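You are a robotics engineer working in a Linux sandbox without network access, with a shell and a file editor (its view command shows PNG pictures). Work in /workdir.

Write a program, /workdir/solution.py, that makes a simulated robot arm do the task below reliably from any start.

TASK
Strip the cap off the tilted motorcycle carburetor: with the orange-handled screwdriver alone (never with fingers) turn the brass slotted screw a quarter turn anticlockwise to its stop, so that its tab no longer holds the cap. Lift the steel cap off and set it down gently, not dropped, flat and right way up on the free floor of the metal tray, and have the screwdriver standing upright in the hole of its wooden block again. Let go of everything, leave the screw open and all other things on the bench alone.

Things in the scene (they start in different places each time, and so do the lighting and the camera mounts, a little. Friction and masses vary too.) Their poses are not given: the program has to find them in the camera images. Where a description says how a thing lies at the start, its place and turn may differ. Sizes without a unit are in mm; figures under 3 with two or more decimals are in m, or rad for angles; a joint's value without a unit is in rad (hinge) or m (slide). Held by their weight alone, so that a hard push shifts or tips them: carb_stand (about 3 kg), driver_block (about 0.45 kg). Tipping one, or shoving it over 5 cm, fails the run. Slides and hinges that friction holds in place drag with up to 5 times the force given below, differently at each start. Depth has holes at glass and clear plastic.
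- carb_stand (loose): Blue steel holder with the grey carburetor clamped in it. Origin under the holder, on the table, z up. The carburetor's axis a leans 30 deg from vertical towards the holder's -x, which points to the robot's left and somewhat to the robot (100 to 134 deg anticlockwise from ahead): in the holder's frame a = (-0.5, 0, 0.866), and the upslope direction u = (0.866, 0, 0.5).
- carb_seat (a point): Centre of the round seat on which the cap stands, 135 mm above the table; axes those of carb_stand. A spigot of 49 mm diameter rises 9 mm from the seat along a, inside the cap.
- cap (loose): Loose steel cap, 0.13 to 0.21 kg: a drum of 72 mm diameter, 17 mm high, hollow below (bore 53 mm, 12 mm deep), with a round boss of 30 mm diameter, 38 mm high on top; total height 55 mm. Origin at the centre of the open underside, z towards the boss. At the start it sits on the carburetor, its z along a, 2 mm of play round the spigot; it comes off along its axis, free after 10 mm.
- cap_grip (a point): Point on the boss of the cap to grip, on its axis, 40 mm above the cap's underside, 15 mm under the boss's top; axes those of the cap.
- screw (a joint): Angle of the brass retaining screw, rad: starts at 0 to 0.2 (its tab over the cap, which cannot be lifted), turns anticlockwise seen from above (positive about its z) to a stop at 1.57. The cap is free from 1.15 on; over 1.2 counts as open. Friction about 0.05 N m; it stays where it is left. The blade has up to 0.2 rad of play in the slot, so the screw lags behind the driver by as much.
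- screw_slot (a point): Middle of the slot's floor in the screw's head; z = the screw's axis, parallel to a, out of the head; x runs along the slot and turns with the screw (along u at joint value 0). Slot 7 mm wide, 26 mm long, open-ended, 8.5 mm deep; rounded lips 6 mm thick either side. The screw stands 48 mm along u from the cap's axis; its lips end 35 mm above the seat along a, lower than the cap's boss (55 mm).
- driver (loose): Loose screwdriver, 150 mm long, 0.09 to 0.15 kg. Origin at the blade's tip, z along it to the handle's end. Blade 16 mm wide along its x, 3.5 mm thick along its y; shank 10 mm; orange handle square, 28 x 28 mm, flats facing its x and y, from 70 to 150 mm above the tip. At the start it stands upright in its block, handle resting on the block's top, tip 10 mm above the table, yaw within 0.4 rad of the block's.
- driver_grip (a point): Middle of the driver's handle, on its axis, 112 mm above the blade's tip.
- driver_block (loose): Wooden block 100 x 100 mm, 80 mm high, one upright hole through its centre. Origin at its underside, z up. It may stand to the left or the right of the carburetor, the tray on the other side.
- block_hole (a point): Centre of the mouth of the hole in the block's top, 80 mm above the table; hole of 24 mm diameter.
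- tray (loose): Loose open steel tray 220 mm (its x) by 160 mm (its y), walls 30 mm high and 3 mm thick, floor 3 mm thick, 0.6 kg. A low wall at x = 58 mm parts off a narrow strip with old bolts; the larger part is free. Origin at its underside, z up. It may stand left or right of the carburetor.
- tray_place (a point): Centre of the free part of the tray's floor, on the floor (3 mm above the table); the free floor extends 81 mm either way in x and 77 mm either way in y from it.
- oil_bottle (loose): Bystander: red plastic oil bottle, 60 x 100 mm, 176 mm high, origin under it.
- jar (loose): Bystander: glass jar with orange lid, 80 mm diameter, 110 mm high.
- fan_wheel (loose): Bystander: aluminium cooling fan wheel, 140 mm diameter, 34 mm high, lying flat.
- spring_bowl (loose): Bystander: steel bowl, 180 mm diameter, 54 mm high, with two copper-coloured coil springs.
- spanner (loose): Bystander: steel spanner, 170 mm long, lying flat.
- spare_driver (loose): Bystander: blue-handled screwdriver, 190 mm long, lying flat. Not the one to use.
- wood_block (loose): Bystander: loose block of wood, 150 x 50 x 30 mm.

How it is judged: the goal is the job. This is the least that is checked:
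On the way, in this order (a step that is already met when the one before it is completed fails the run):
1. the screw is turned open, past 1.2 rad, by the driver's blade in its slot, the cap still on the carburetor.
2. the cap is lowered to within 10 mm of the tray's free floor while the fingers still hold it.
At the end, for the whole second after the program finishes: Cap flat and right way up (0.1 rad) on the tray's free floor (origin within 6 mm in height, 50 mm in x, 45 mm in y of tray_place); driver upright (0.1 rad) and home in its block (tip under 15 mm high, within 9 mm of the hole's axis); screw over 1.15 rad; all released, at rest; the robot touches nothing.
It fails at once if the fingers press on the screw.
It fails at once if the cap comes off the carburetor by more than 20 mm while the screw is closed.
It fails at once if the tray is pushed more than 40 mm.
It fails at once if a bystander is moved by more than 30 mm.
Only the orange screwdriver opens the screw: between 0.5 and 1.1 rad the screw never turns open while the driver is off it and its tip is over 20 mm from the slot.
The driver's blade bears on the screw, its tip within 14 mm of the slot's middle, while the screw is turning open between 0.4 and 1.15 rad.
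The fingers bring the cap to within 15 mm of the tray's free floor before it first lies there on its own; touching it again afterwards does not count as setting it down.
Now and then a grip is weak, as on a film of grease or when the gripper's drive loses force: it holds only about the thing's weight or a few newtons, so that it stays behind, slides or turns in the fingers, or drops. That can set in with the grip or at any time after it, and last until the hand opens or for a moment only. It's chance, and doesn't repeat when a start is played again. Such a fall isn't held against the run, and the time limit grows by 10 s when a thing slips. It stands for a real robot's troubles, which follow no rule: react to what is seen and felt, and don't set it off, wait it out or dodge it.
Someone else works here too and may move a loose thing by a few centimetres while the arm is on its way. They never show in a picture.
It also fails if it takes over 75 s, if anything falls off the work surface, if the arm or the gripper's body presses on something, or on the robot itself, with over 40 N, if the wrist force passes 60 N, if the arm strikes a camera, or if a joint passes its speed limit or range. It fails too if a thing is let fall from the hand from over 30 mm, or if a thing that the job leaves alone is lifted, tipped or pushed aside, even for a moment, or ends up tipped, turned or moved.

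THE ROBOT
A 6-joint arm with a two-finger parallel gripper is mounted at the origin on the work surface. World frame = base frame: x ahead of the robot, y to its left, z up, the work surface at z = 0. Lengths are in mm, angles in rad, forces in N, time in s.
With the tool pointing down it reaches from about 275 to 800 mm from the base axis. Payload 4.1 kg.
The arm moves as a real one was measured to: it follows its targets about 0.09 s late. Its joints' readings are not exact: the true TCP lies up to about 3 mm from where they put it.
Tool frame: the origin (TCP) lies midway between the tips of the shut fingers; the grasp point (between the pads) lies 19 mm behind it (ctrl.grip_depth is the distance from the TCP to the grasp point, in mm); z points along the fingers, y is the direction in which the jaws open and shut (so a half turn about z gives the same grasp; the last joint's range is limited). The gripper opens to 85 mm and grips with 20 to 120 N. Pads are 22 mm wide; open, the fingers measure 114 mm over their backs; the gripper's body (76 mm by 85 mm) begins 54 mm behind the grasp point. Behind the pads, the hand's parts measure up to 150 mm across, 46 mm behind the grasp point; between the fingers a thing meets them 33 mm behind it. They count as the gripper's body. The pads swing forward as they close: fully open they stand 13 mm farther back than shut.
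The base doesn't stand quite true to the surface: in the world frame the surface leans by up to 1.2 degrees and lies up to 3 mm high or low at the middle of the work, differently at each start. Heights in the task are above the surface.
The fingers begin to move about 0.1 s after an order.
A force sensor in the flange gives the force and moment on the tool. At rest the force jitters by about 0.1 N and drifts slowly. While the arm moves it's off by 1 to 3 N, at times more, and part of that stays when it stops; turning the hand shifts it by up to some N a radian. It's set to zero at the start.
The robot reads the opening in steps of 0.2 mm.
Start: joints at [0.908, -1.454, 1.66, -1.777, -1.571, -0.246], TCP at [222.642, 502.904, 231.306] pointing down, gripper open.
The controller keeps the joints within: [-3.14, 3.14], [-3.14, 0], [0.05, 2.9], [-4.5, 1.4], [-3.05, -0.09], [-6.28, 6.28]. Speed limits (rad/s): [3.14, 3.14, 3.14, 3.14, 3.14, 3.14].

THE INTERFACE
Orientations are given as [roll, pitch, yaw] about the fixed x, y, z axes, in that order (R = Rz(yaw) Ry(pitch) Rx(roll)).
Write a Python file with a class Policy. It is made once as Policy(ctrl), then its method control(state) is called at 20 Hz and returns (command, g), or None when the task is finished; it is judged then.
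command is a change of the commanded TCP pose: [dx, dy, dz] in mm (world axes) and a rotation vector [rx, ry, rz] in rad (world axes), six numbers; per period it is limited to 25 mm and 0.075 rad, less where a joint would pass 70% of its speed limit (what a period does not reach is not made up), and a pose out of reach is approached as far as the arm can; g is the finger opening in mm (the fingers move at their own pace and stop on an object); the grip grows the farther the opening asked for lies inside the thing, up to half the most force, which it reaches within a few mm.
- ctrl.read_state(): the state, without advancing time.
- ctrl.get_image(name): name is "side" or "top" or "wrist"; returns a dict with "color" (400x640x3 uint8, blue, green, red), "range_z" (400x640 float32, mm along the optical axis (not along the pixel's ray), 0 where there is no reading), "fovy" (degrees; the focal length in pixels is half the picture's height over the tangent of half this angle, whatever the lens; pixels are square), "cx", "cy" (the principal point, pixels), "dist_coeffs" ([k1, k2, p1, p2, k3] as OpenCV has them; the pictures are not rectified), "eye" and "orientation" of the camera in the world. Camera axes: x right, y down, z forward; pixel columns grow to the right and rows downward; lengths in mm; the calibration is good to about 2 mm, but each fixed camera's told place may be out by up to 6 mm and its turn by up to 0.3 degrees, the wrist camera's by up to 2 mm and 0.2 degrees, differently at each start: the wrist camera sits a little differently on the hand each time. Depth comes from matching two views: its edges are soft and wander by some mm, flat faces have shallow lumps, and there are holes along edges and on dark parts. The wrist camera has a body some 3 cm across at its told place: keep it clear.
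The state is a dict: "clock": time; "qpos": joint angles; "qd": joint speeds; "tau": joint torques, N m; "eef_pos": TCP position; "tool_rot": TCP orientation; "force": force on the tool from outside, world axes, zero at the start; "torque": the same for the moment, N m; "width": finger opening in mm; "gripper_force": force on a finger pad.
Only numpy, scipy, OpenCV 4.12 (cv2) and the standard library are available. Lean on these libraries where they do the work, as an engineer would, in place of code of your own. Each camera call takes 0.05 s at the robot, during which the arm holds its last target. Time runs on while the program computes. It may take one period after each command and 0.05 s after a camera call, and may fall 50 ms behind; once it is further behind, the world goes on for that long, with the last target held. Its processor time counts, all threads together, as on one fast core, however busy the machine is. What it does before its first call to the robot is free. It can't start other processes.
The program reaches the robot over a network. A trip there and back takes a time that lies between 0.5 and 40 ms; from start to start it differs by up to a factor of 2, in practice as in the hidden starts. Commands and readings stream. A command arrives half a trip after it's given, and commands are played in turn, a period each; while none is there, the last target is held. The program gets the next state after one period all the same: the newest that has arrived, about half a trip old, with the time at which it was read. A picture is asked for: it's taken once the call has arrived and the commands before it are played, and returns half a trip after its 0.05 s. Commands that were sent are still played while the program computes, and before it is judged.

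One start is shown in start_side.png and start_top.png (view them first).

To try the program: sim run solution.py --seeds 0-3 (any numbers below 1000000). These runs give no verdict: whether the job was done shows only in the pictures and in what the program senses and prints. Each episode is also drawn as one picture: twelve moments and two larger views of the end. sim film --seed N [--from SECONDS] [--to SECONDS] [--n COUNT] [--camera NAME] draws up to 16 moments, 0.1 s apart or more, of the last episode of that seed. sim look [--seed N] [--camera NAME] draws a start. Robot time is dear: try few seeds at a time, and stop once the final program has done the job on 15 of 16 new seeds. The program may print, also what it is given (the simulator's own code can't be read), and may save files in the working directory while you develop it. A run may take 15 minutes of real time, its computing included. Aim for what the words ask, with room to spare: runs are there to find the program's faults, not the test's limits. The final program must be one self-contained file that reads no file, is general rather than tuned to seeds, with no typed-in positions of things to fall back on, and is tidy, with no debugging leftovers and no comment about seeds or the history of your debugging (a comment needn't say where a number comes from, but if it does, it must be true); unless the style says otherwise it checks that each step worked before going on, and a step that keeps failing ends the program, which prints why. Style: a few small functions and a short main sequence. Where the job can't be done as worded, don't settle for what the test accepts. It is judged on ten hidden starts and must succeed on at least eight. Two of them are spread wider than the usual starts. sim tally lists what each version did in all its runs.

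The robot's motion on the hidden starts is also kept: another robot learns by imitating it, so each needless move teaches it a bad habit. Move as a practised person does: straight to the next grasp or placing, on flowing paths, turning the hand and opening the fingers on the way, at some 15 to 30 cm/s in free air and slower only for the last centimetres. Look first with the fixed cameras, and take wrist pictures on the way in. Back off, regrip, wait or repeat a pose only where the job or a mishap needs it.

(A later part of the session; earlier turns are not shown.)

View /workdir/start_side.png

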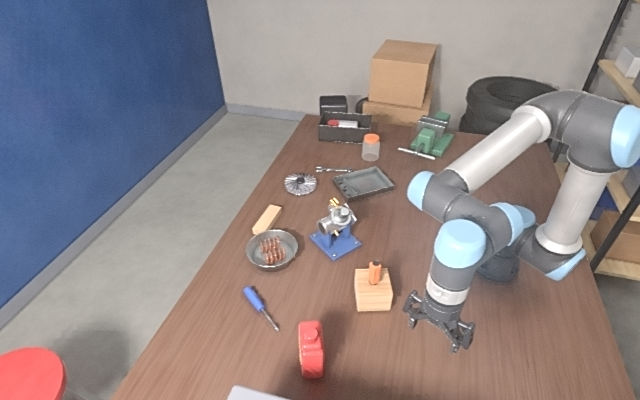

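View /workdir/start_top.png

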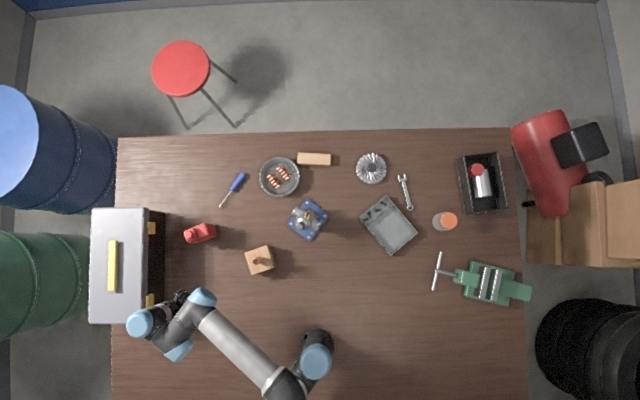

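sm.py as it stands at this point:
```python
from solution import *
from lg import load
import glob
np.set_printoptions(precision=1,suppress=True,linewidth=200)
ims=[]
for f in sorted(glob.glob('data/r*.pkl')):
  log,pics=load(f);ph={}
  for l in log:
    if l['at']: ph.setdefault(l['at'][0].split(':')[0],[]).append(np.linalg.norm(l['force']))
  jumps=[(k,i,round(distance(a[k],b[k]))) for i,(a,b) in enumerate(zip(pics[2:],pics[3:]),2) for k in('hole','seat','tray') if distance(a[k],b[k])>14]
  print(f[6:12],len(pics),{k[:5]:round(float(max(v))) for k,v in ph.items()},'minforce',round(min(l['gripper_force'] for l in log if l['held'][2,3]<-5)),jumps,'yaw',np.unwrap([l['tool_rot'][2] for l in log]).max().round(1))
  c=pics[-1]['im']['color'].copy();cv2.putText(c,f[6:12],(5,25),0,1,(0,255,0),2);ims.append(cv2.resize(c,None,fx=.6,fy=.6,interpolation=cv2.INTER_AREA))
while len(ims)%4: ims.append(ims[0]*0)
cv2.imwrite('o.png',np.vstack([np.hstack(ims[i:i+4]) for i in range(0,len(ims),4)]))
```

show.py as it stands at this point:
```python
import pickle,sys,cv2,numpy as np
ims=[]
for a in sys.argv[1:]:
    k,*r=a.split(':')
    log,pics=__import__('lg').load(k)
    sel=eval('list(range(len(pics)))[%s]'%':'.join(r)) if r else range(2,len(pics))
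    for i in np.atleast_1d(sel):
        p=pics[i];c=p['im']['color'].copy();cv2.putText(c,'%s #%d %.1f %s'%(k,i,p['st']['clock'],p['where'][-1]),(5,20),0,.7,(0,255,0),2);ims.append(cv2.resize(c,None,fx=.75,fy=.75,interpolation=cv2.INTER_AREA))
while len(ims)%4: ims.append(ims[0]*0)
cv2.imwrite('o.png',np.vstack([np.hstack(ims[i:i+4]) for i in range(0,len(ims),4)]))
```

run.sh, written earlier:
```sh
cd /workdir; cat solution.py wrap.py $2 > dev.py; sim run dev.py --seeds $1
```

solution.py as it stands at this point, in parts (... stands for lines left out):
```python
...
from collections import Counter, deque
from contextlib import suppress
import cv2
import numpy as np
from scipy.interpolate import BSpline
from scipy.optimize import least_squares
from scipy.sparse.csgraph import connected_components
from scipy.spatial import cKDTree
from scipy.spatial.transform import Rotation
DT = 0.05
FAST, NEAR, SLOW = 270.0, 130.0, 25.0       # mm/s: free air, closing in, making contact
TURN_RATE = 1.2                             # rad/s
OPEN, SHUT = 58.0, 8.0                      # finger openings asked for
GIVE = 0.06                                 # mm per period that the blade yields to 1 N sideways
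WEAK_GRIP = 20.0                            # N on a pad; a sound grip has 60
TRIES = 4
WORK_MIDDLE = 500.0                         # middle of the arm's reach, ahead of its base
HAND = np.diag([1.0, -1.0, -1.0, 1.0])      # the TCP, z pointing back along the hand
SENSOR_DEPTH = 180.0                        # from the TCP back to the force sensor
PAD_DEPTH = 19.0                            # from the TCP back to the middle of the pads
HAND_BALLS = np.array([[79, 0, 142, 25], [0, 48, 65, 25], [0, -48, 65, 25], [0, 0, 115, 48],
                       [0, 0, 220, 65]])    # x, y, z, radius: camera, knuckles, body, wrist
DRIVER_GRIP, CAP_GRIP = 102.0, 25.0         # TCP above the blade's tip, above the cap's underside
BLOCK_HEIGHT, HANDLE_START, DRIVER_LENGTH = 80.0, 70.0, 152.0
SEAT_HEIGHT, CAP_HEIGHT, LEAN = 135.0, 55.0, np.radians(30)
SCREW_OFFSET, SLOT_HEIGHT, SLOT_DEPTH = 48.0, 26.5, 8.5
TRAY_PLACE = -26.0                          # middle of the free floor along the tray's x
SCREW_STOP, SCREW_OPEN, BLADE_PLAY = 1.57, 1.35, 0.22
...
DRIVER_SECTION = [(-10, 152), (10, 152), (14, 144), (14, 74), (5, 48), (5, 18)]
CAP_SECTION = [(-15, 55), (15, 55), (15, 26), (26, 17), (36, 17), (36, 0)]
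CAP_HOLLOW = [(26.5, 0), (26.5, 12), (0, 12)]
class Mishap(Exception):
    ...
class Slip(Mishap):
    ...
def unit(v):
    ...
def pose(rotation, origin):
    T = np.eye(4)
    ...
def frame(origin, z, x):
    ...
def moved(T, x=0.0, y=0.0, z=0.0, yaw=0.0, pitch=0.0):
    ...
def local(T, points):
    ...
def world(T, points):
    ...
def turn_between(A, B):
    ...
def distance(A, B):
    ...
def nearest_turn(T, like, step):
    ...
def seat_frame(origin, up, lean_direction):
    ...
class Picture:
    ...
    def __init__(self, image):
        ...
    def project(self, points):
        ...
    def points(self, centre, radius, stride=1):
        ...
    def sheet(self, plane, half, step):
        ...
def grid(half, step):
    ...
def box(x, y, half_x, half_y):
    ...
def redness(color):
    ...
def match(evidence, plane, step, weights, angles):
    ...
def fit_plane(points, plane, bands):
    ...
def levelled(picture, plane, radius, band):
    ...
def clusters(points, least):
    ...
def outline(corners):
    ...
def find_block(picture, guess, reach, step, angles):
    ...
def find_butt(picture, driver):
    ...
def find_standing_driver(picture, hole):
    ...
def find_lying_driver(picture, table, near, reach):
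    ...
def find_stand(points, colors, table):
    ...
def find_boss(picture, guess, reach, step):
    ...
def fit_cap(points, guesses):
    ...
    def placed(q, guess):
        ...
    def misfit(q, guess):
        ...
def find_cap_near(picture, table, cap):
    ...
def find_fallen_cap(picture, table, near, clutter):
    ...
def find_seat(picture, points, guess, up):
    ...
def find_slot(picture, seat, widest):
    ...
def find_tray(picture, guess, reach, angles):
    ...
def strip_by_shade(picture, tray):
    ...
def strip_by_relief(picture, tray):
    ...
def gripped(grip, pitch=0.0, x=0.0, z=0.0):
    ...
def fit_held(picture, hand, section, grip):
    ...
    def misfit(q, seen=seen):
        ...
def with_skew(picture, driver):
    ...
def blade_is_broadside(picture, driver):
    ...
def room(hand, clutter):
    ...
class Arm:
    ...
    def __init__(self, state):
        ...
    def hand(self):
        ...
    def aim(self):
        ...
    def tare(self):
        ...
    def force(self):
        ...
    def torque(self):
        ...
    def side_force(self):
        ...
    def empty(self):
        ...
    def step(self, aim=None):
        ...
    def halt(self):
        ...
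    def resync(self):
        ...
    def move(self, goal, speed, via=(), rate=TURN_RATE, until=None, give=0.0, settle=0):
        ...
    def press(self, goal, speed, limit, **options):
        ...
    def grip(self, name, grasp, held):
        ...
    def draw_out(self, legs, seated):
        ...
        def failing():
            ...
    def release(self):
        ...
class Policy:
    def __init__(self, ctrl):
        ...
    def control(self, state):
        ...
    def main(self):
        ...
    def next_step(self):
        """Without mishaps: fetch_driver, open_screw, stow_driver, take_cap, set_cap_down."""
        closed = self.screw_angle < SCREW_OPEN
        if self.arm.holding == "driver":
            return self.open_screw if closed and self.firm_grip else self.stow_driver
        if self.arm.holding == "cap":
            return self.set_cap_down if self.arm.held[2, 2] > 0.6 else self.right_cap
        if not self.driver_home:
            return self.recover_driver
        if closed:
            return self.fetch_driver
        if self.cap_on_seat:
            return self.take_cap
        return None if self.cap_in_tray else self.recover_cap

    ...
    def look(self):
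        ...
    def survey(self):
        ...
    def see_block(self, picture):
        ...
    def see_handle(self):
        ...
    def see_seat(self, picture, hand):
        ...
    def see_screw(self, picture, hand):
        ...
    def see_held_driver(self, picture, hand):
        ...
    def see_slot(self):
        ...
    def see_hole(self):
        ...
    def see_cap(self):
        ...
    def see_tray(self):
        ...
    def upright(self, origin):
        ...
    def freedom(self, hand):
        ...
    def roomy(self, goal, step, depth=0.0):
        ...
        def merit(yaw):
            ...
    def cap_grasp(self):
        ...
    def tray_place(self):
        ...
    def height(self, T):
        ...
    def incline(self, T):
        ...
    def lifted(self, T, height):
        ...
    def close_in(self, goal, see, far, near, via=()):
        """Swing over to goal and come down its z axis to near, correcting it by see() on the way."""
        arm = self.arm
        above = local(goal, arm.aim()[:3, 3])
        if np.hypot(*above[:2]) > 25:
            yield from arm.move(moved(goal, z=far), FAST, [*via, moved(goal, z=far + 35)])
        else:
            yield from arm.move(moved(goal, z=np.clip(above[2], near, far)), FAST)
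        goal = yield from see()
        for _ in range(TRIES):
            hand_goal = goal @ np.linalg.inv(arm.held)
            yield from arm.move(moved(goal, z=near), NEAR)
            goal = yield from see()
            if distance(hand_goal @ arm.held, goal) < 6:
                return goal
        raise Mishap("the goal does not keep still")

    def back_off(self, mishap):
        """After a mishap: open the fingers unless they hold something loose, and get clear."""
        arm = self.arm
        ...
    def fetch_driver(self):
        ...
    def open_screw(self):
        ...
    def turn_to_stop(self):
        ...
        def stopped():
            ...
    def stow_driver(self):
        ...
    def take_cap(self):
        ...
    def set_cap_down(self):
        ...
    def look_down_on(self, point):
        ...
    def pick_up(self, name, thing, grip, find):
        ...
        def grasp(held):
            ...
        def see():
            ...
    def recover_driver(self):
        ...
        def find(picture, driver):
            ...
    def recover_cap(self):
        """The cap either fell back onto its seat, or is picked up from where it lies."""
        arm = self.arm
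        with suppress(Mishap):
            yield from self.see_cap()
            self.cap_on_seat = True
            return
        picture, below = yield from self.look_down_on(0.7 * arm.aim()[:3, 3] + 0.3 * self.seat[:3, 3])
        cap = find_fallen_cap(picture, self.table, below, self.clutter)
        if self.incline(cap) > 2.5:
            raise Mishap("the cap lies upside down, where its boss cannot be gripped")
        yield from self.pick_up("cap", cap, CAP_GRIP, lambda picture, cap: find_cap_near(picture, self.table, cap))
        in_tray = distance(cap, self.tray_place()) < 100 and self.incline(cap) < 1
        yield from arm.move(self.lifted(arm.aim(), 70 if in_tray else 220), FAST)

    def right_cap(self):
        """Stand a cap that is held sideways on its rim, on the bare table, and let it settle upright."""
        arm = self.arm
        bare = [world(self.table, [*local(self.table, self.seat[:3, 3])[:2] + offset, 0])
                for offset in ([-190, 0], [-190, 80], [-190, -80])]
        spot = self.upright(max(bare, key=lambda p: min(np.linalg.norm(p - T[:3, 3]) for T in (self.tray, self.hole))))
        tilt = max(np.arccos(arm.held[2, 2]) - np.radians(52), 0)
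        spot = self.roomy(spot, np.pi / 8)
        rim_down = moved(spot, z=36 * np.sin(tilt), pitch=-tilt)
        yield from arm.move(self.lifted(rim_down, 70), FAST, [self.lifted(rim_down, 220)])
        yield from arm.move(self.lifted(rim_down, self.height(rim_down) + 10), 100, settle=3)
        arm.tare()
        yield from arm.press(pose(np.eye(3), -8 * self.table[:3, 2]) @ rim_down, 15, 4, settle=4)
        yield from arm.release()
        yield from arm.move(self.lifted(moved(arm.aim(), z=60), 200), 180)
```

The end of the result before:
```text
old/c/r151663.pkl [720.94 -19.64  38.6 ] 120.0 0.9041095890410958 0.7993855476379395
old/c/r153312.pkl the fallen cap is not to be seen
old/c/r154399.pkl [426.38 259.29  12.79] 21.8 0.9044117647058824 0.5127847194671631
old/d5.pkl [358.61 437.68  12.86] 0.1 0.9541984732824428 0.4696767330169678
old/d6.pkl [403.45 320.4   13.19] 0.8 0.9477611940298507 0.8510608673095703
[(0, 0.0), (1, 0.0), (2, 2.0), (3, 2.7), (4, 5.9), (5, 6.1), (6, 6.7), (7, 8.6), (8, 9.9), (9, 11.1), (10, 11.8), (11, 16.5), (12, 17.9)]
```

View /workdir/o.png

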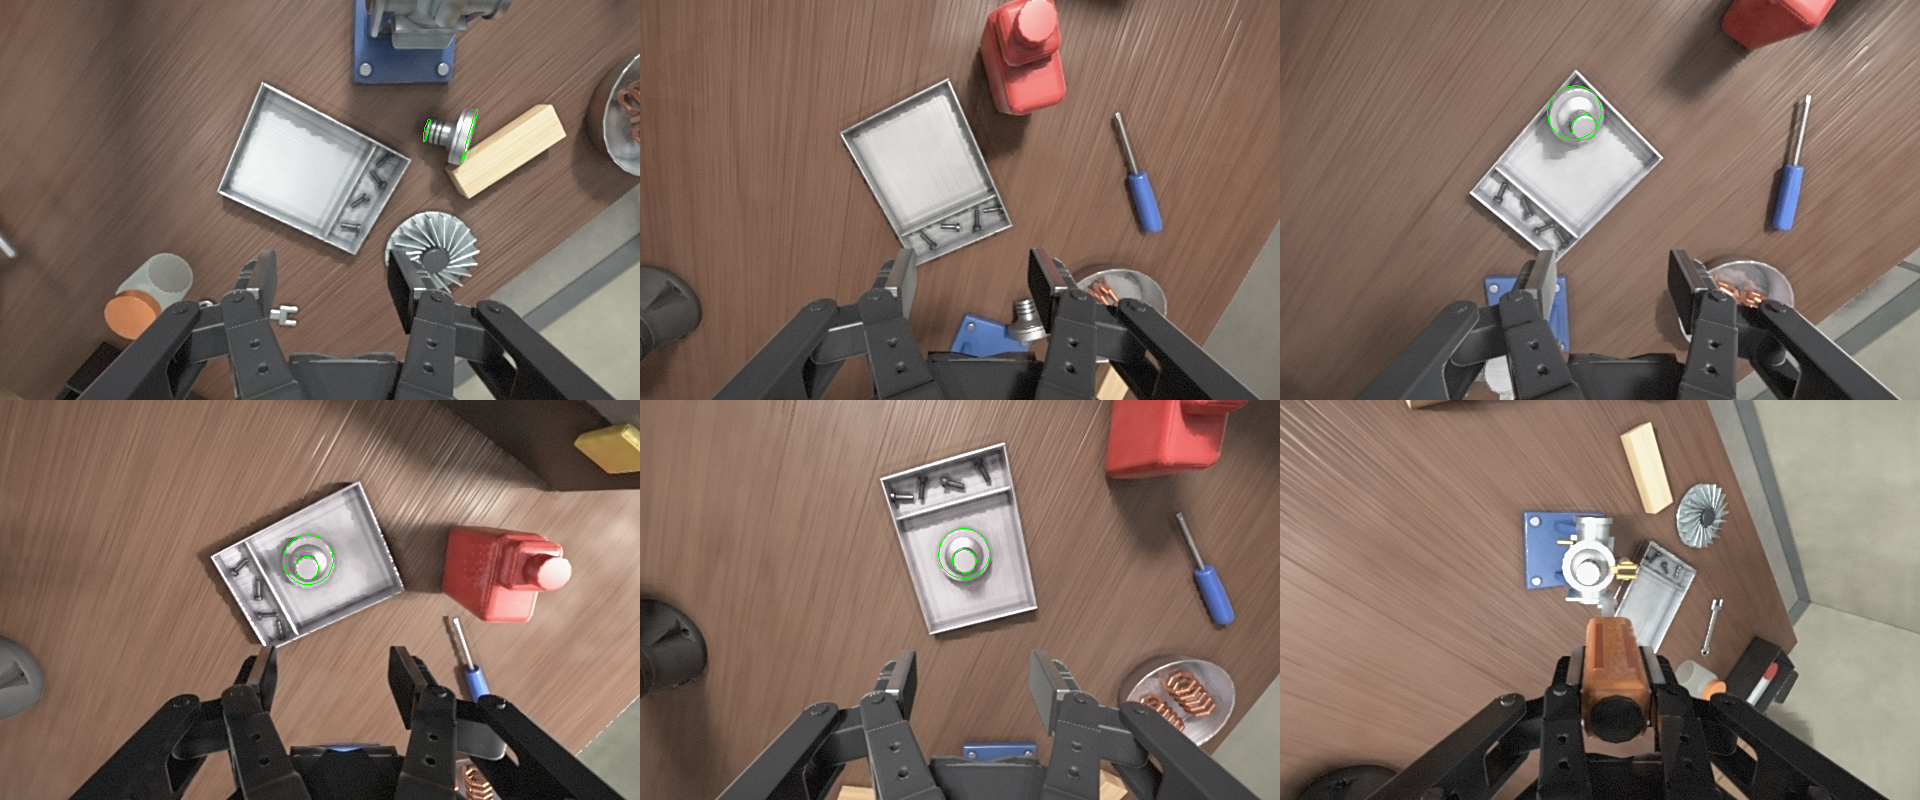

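```bash
cd /workdir; python3 - <<'E'
s=open('solution.py').read()
def rep(a,b):
    global s
    assert s.count(a)==1,(s.count(a),a)
    s=s.replace(a,b)
rep('''        goal = yield from see()
        for _ in range(TRIES):
''','''        try:
            goal = yield from see()
        except Slip:
            raise
        except Mishap:                      # not yet in view: let the hand arrive
            yield from arm.move(arm.aim(), FAST, settle=4)
            goal = yield from see()
        for _ in range(TRIES):
''')
rep("70 if in_tray else 220","70 if in_tray else 250")
rep('''        yield from arm.move(self.lifted(rim_down, 70), FAST, [self.lifted(rim_down, 220)])
''','''        yield from arm.move(self.lifted(rim_down, 70), FAST, [self.lifted(rim_down, h) for h in (250, 130)])
''')
rep("pitch=-tilt)","pitch=np.copysign(tilt, arm.held[0, 2]))")
open('solution.py','w').write(s)
E
cat > f4.py <<'E'
_n={}
def FAULT(s,st,r):
    step=s.at[0].split(':')[0] if s.at else ''
    _n[step]=k=_n.get(step,0)+1
    _n['t']=_n.get('t',0)+1
    if step=='set_cap_down' and k==14: _n['drop']=_n['t']
    if 'drop' in _n and _n['t']<_n['drop']+7: return r[0],33
    return r
E
rm data/r*.pkl; bash run.sh 20-22 f4.py | grep -v drawn; python3 sm.py; python3 show.py $(ls data/r*.pkl | sed 's/[^0-9]//g; s/$/:14:/')
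```

View /workdir/o.png

```text
seed 20: ran (33.35 s, 0.22 s of it while the program computed)
  peaks (forces smoothed over 0.04 s; joint_speed as a share of its limit): {'wrist_N': 9.74, 'joint_speed': 0.32}
  printed:
    log 154399
    22.9 s, set_cap_down: the thing in the hand is not where it should be
    end: screw 1.56 side -0.00 blade 1.6 True True
seed 21: ran (31.68 s, 1.49 s of it while the program computed)
  peaks (forces smoothed over 0.04 s; joint_speed as a share of its limit): {'wrist_N': 4.59, 'joint_speed': 0.53}
  printed:
    log 153312
    23.0 s, set_cap_down: the cap has slipped out of the fingers
    25.1 s, recover_cap: there is no room to pick up the fallen cap
    26.9 s, recover_cap: there is no room to pick up the fallen cap
    28.4 s, recover_cap: there is no room to pick up the fallen cap
    29.9 s, recover_cap: there is no room to pick up the fallen cap
    Giving up: recover_cap failed 4 times.
    end: screw 1.59 side 0.00 blade 0.0 True False
seed 22: ran (27.79 s, 0.72 s of it while the program computed)
  peaks (forces smoothed over 0.04 s; joint_speed as a share of its limit): {'wrist_N': 4.61, 'joint_speed': 0.31}
  printed:
    log 151663
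    20.1 s, set_cap_down: the cap has slipped out of the fingers
    22.0 s, recover_cap: there is no room to pick up the fallen cap
    23.4 s, recover_cap: there is no room to pick up the fallen cap
    24.9 s, recover_cap: there is no room to pick up the fallen cap
    26.2 s, recover_cap: there is no room to pick up the fallen cap
    Giving up: recover_cap failed 4 times.
    end: screw 1.59 side -0.25 blade 1.6 True False
3 run
151663 21 {'surve': 0, 'fetch': 14, 'open_': 5, 'stow_': 3, 'take_': 5, 'set_c': 2, 'back_': 3, 'recov': 3} minforce 0 [] yaw 2.9
153312 21 {'surve': 0, 'fetch': 3, 'open_': 5, 'stow_': 4, 'take_': 3, 'set_c': 3, 'back_': 2, 'recov': 2} minforce 0 [] yaw 3.4
154399 21 {'surve': 0, 'fetch': 4, 'open_': 7, 'stow_': 7, 'take_': 20, 'set_c': 12, 'back_': 5, 'recov': 19} minforce 0 [] yaw 2.8
```

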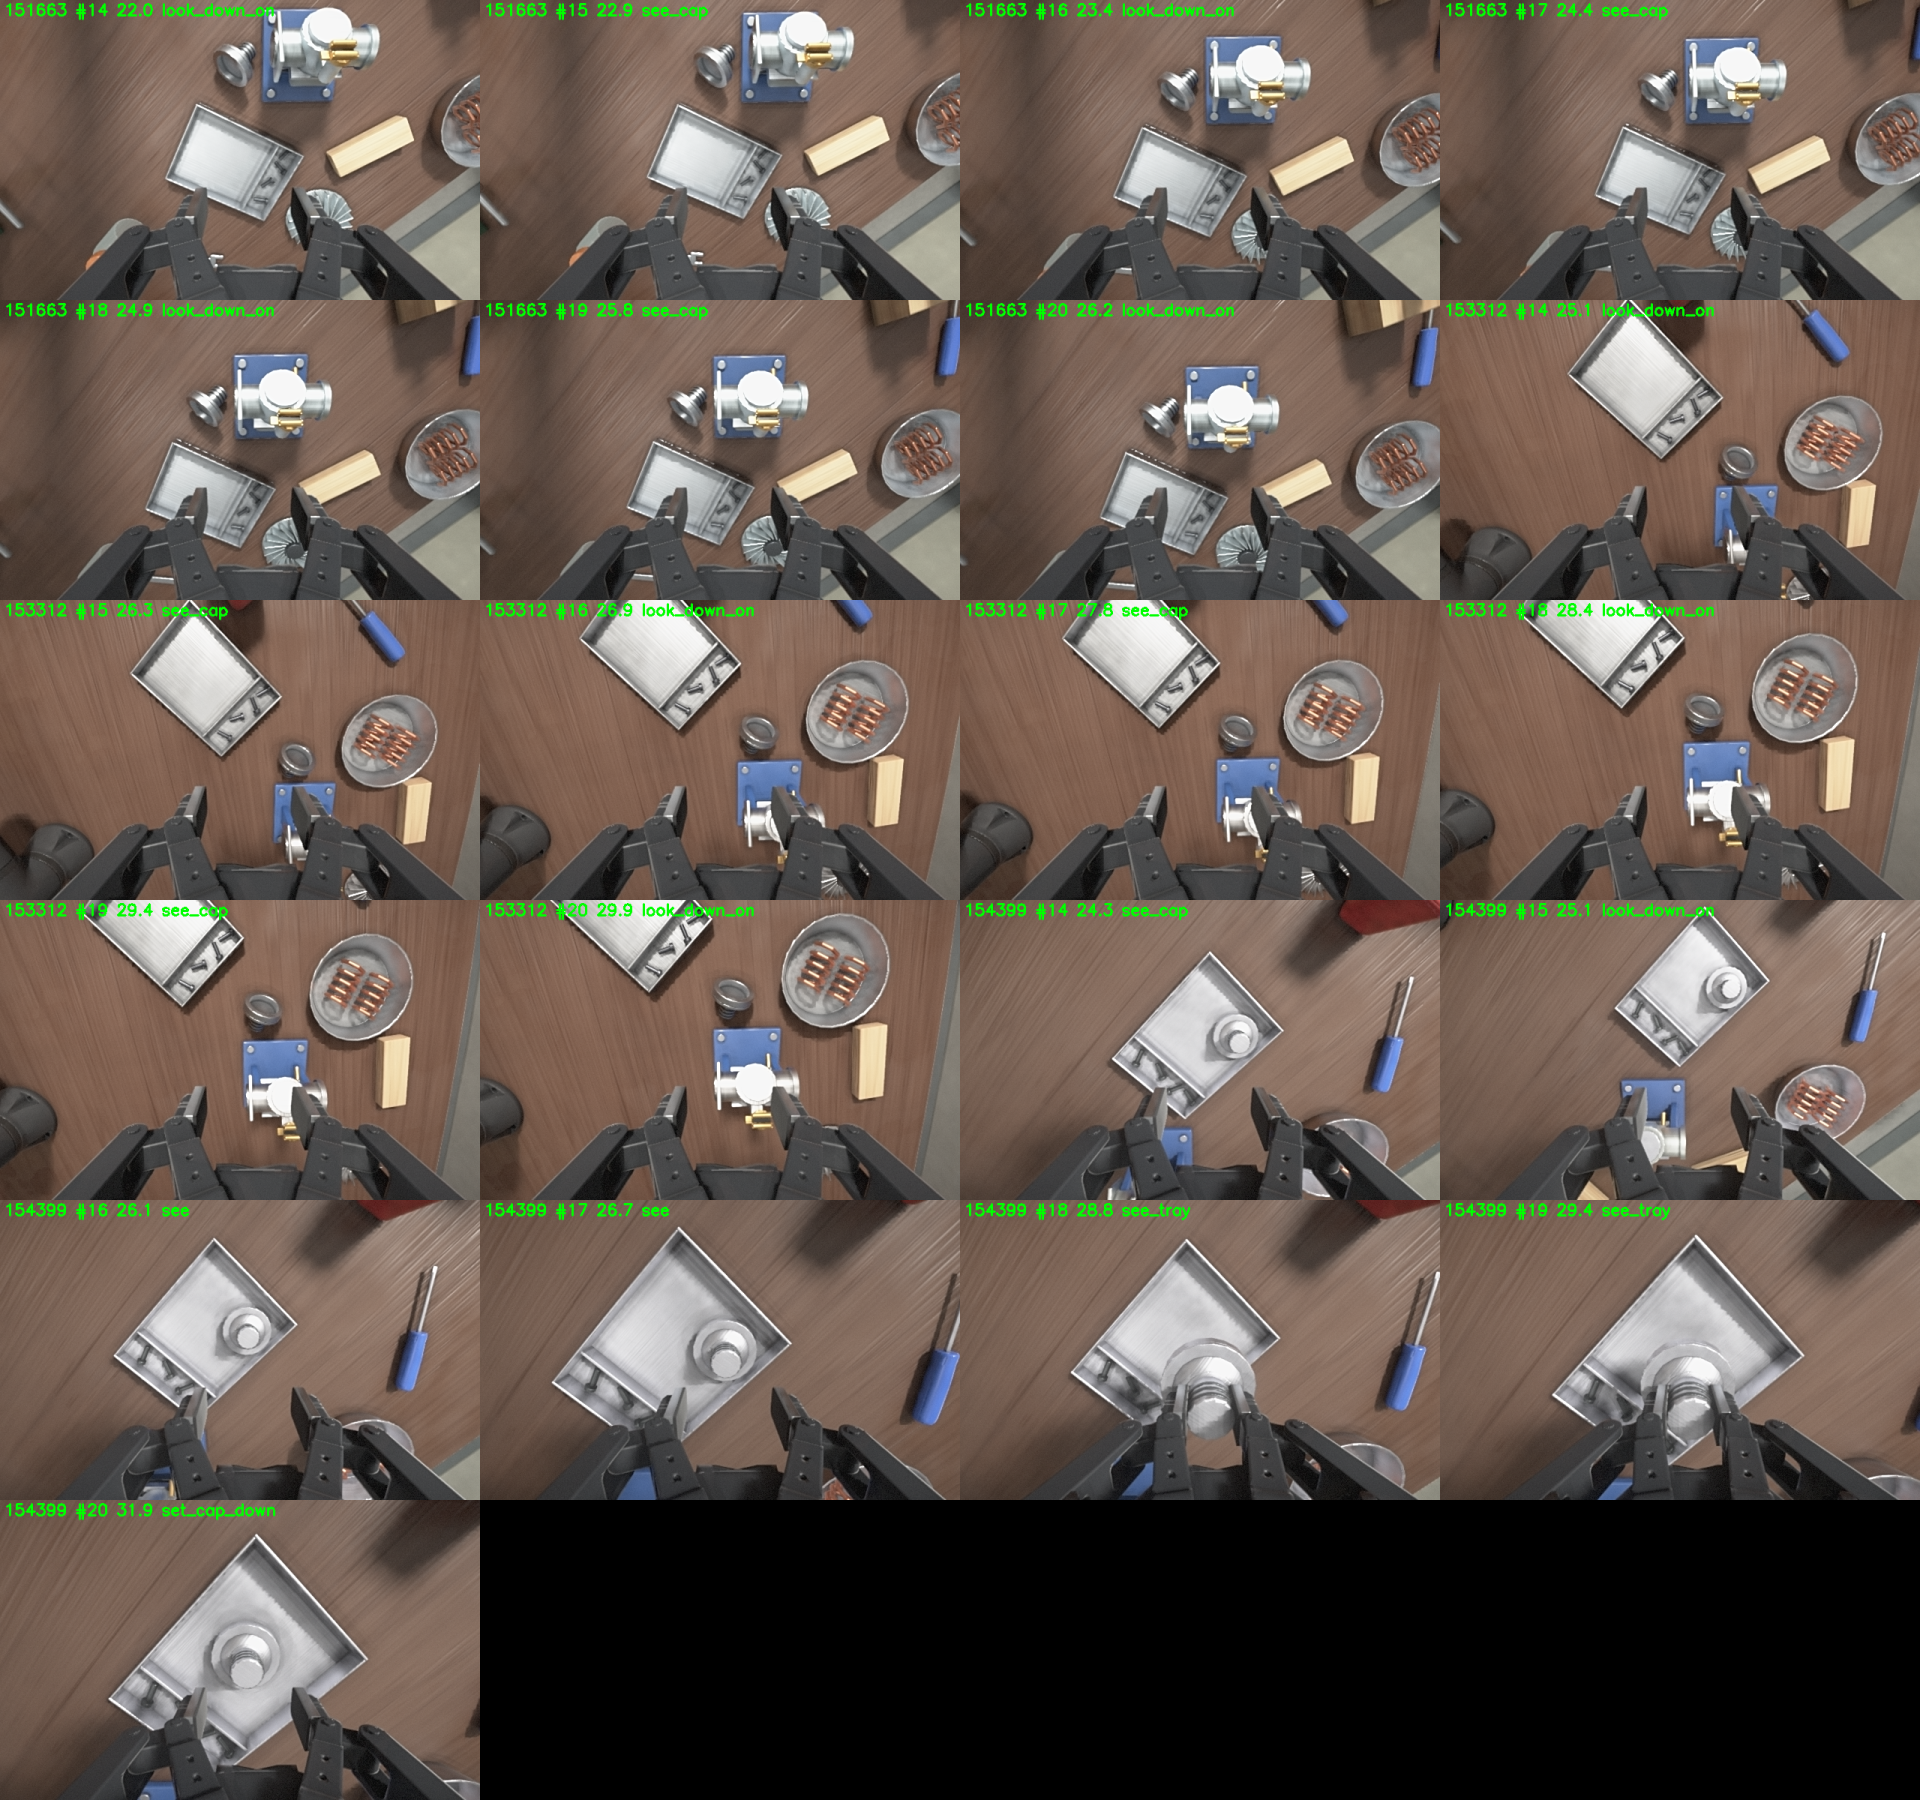

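```bash
cd /workdir; sed "s/k==14/k==3/; s/+7: return r\[0\],33/+4: return r[0],50/" f4.py > f5.py; rm data/r*.pkl; bash run.sh 7-8 f5.py | grep -v drawn; python3 sm.py; python3 show.py $(ls data/r*.pkl | sed 's/[^0-9]//g; s/$/:14:/')
```

View /workdir/o.png

```text
seed 7: stopped at 24.20 s: the arm or the gripper's body pressed on something with over 40 N (arm wrist1 on screw_c3) (24.2 s, 0.24 s of it while the program computed)
  peaks (forces smoothed over 0.04 s; joint_speed as a share of its limit): {'wrist_N': 4.89, 'joint_speed': 0.31}
  printed:
    log 152247
    19.3 s, set_cap_down: the cap has slipped out of the fingers
seed 8: ran (44.48 s, 0.38 s of it while the program computed)
  peaks (forces smoothed over 0.04 s; joint_speed as a share of its limit): {'wrist_N': 15.81, 'joint_speed': 0.38}
  printed:
    log 153586
    23.1 s, set_cap_down: the cap has slipped out of the fingers
    end: screw 1.56 side 0.75 blade 1.6 True True
2 run
152247 17 {'surve': 0, 'fetch': 5, 'open_': 6, 'stow_': 4, 'take_': 19, 'set_c': 4, 'back_': 2, 'recov': 4} minforce 0 [] yaw 2.2
153586 24 {'surve': 0, 'fetch': 15, 'open_': 8, 'stow_': 7, 'take_': 7, 'set_c': 15, 'back_': 5, 'recov': 12, 'right': 20} minforce 0 [] yaw 4.4
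```

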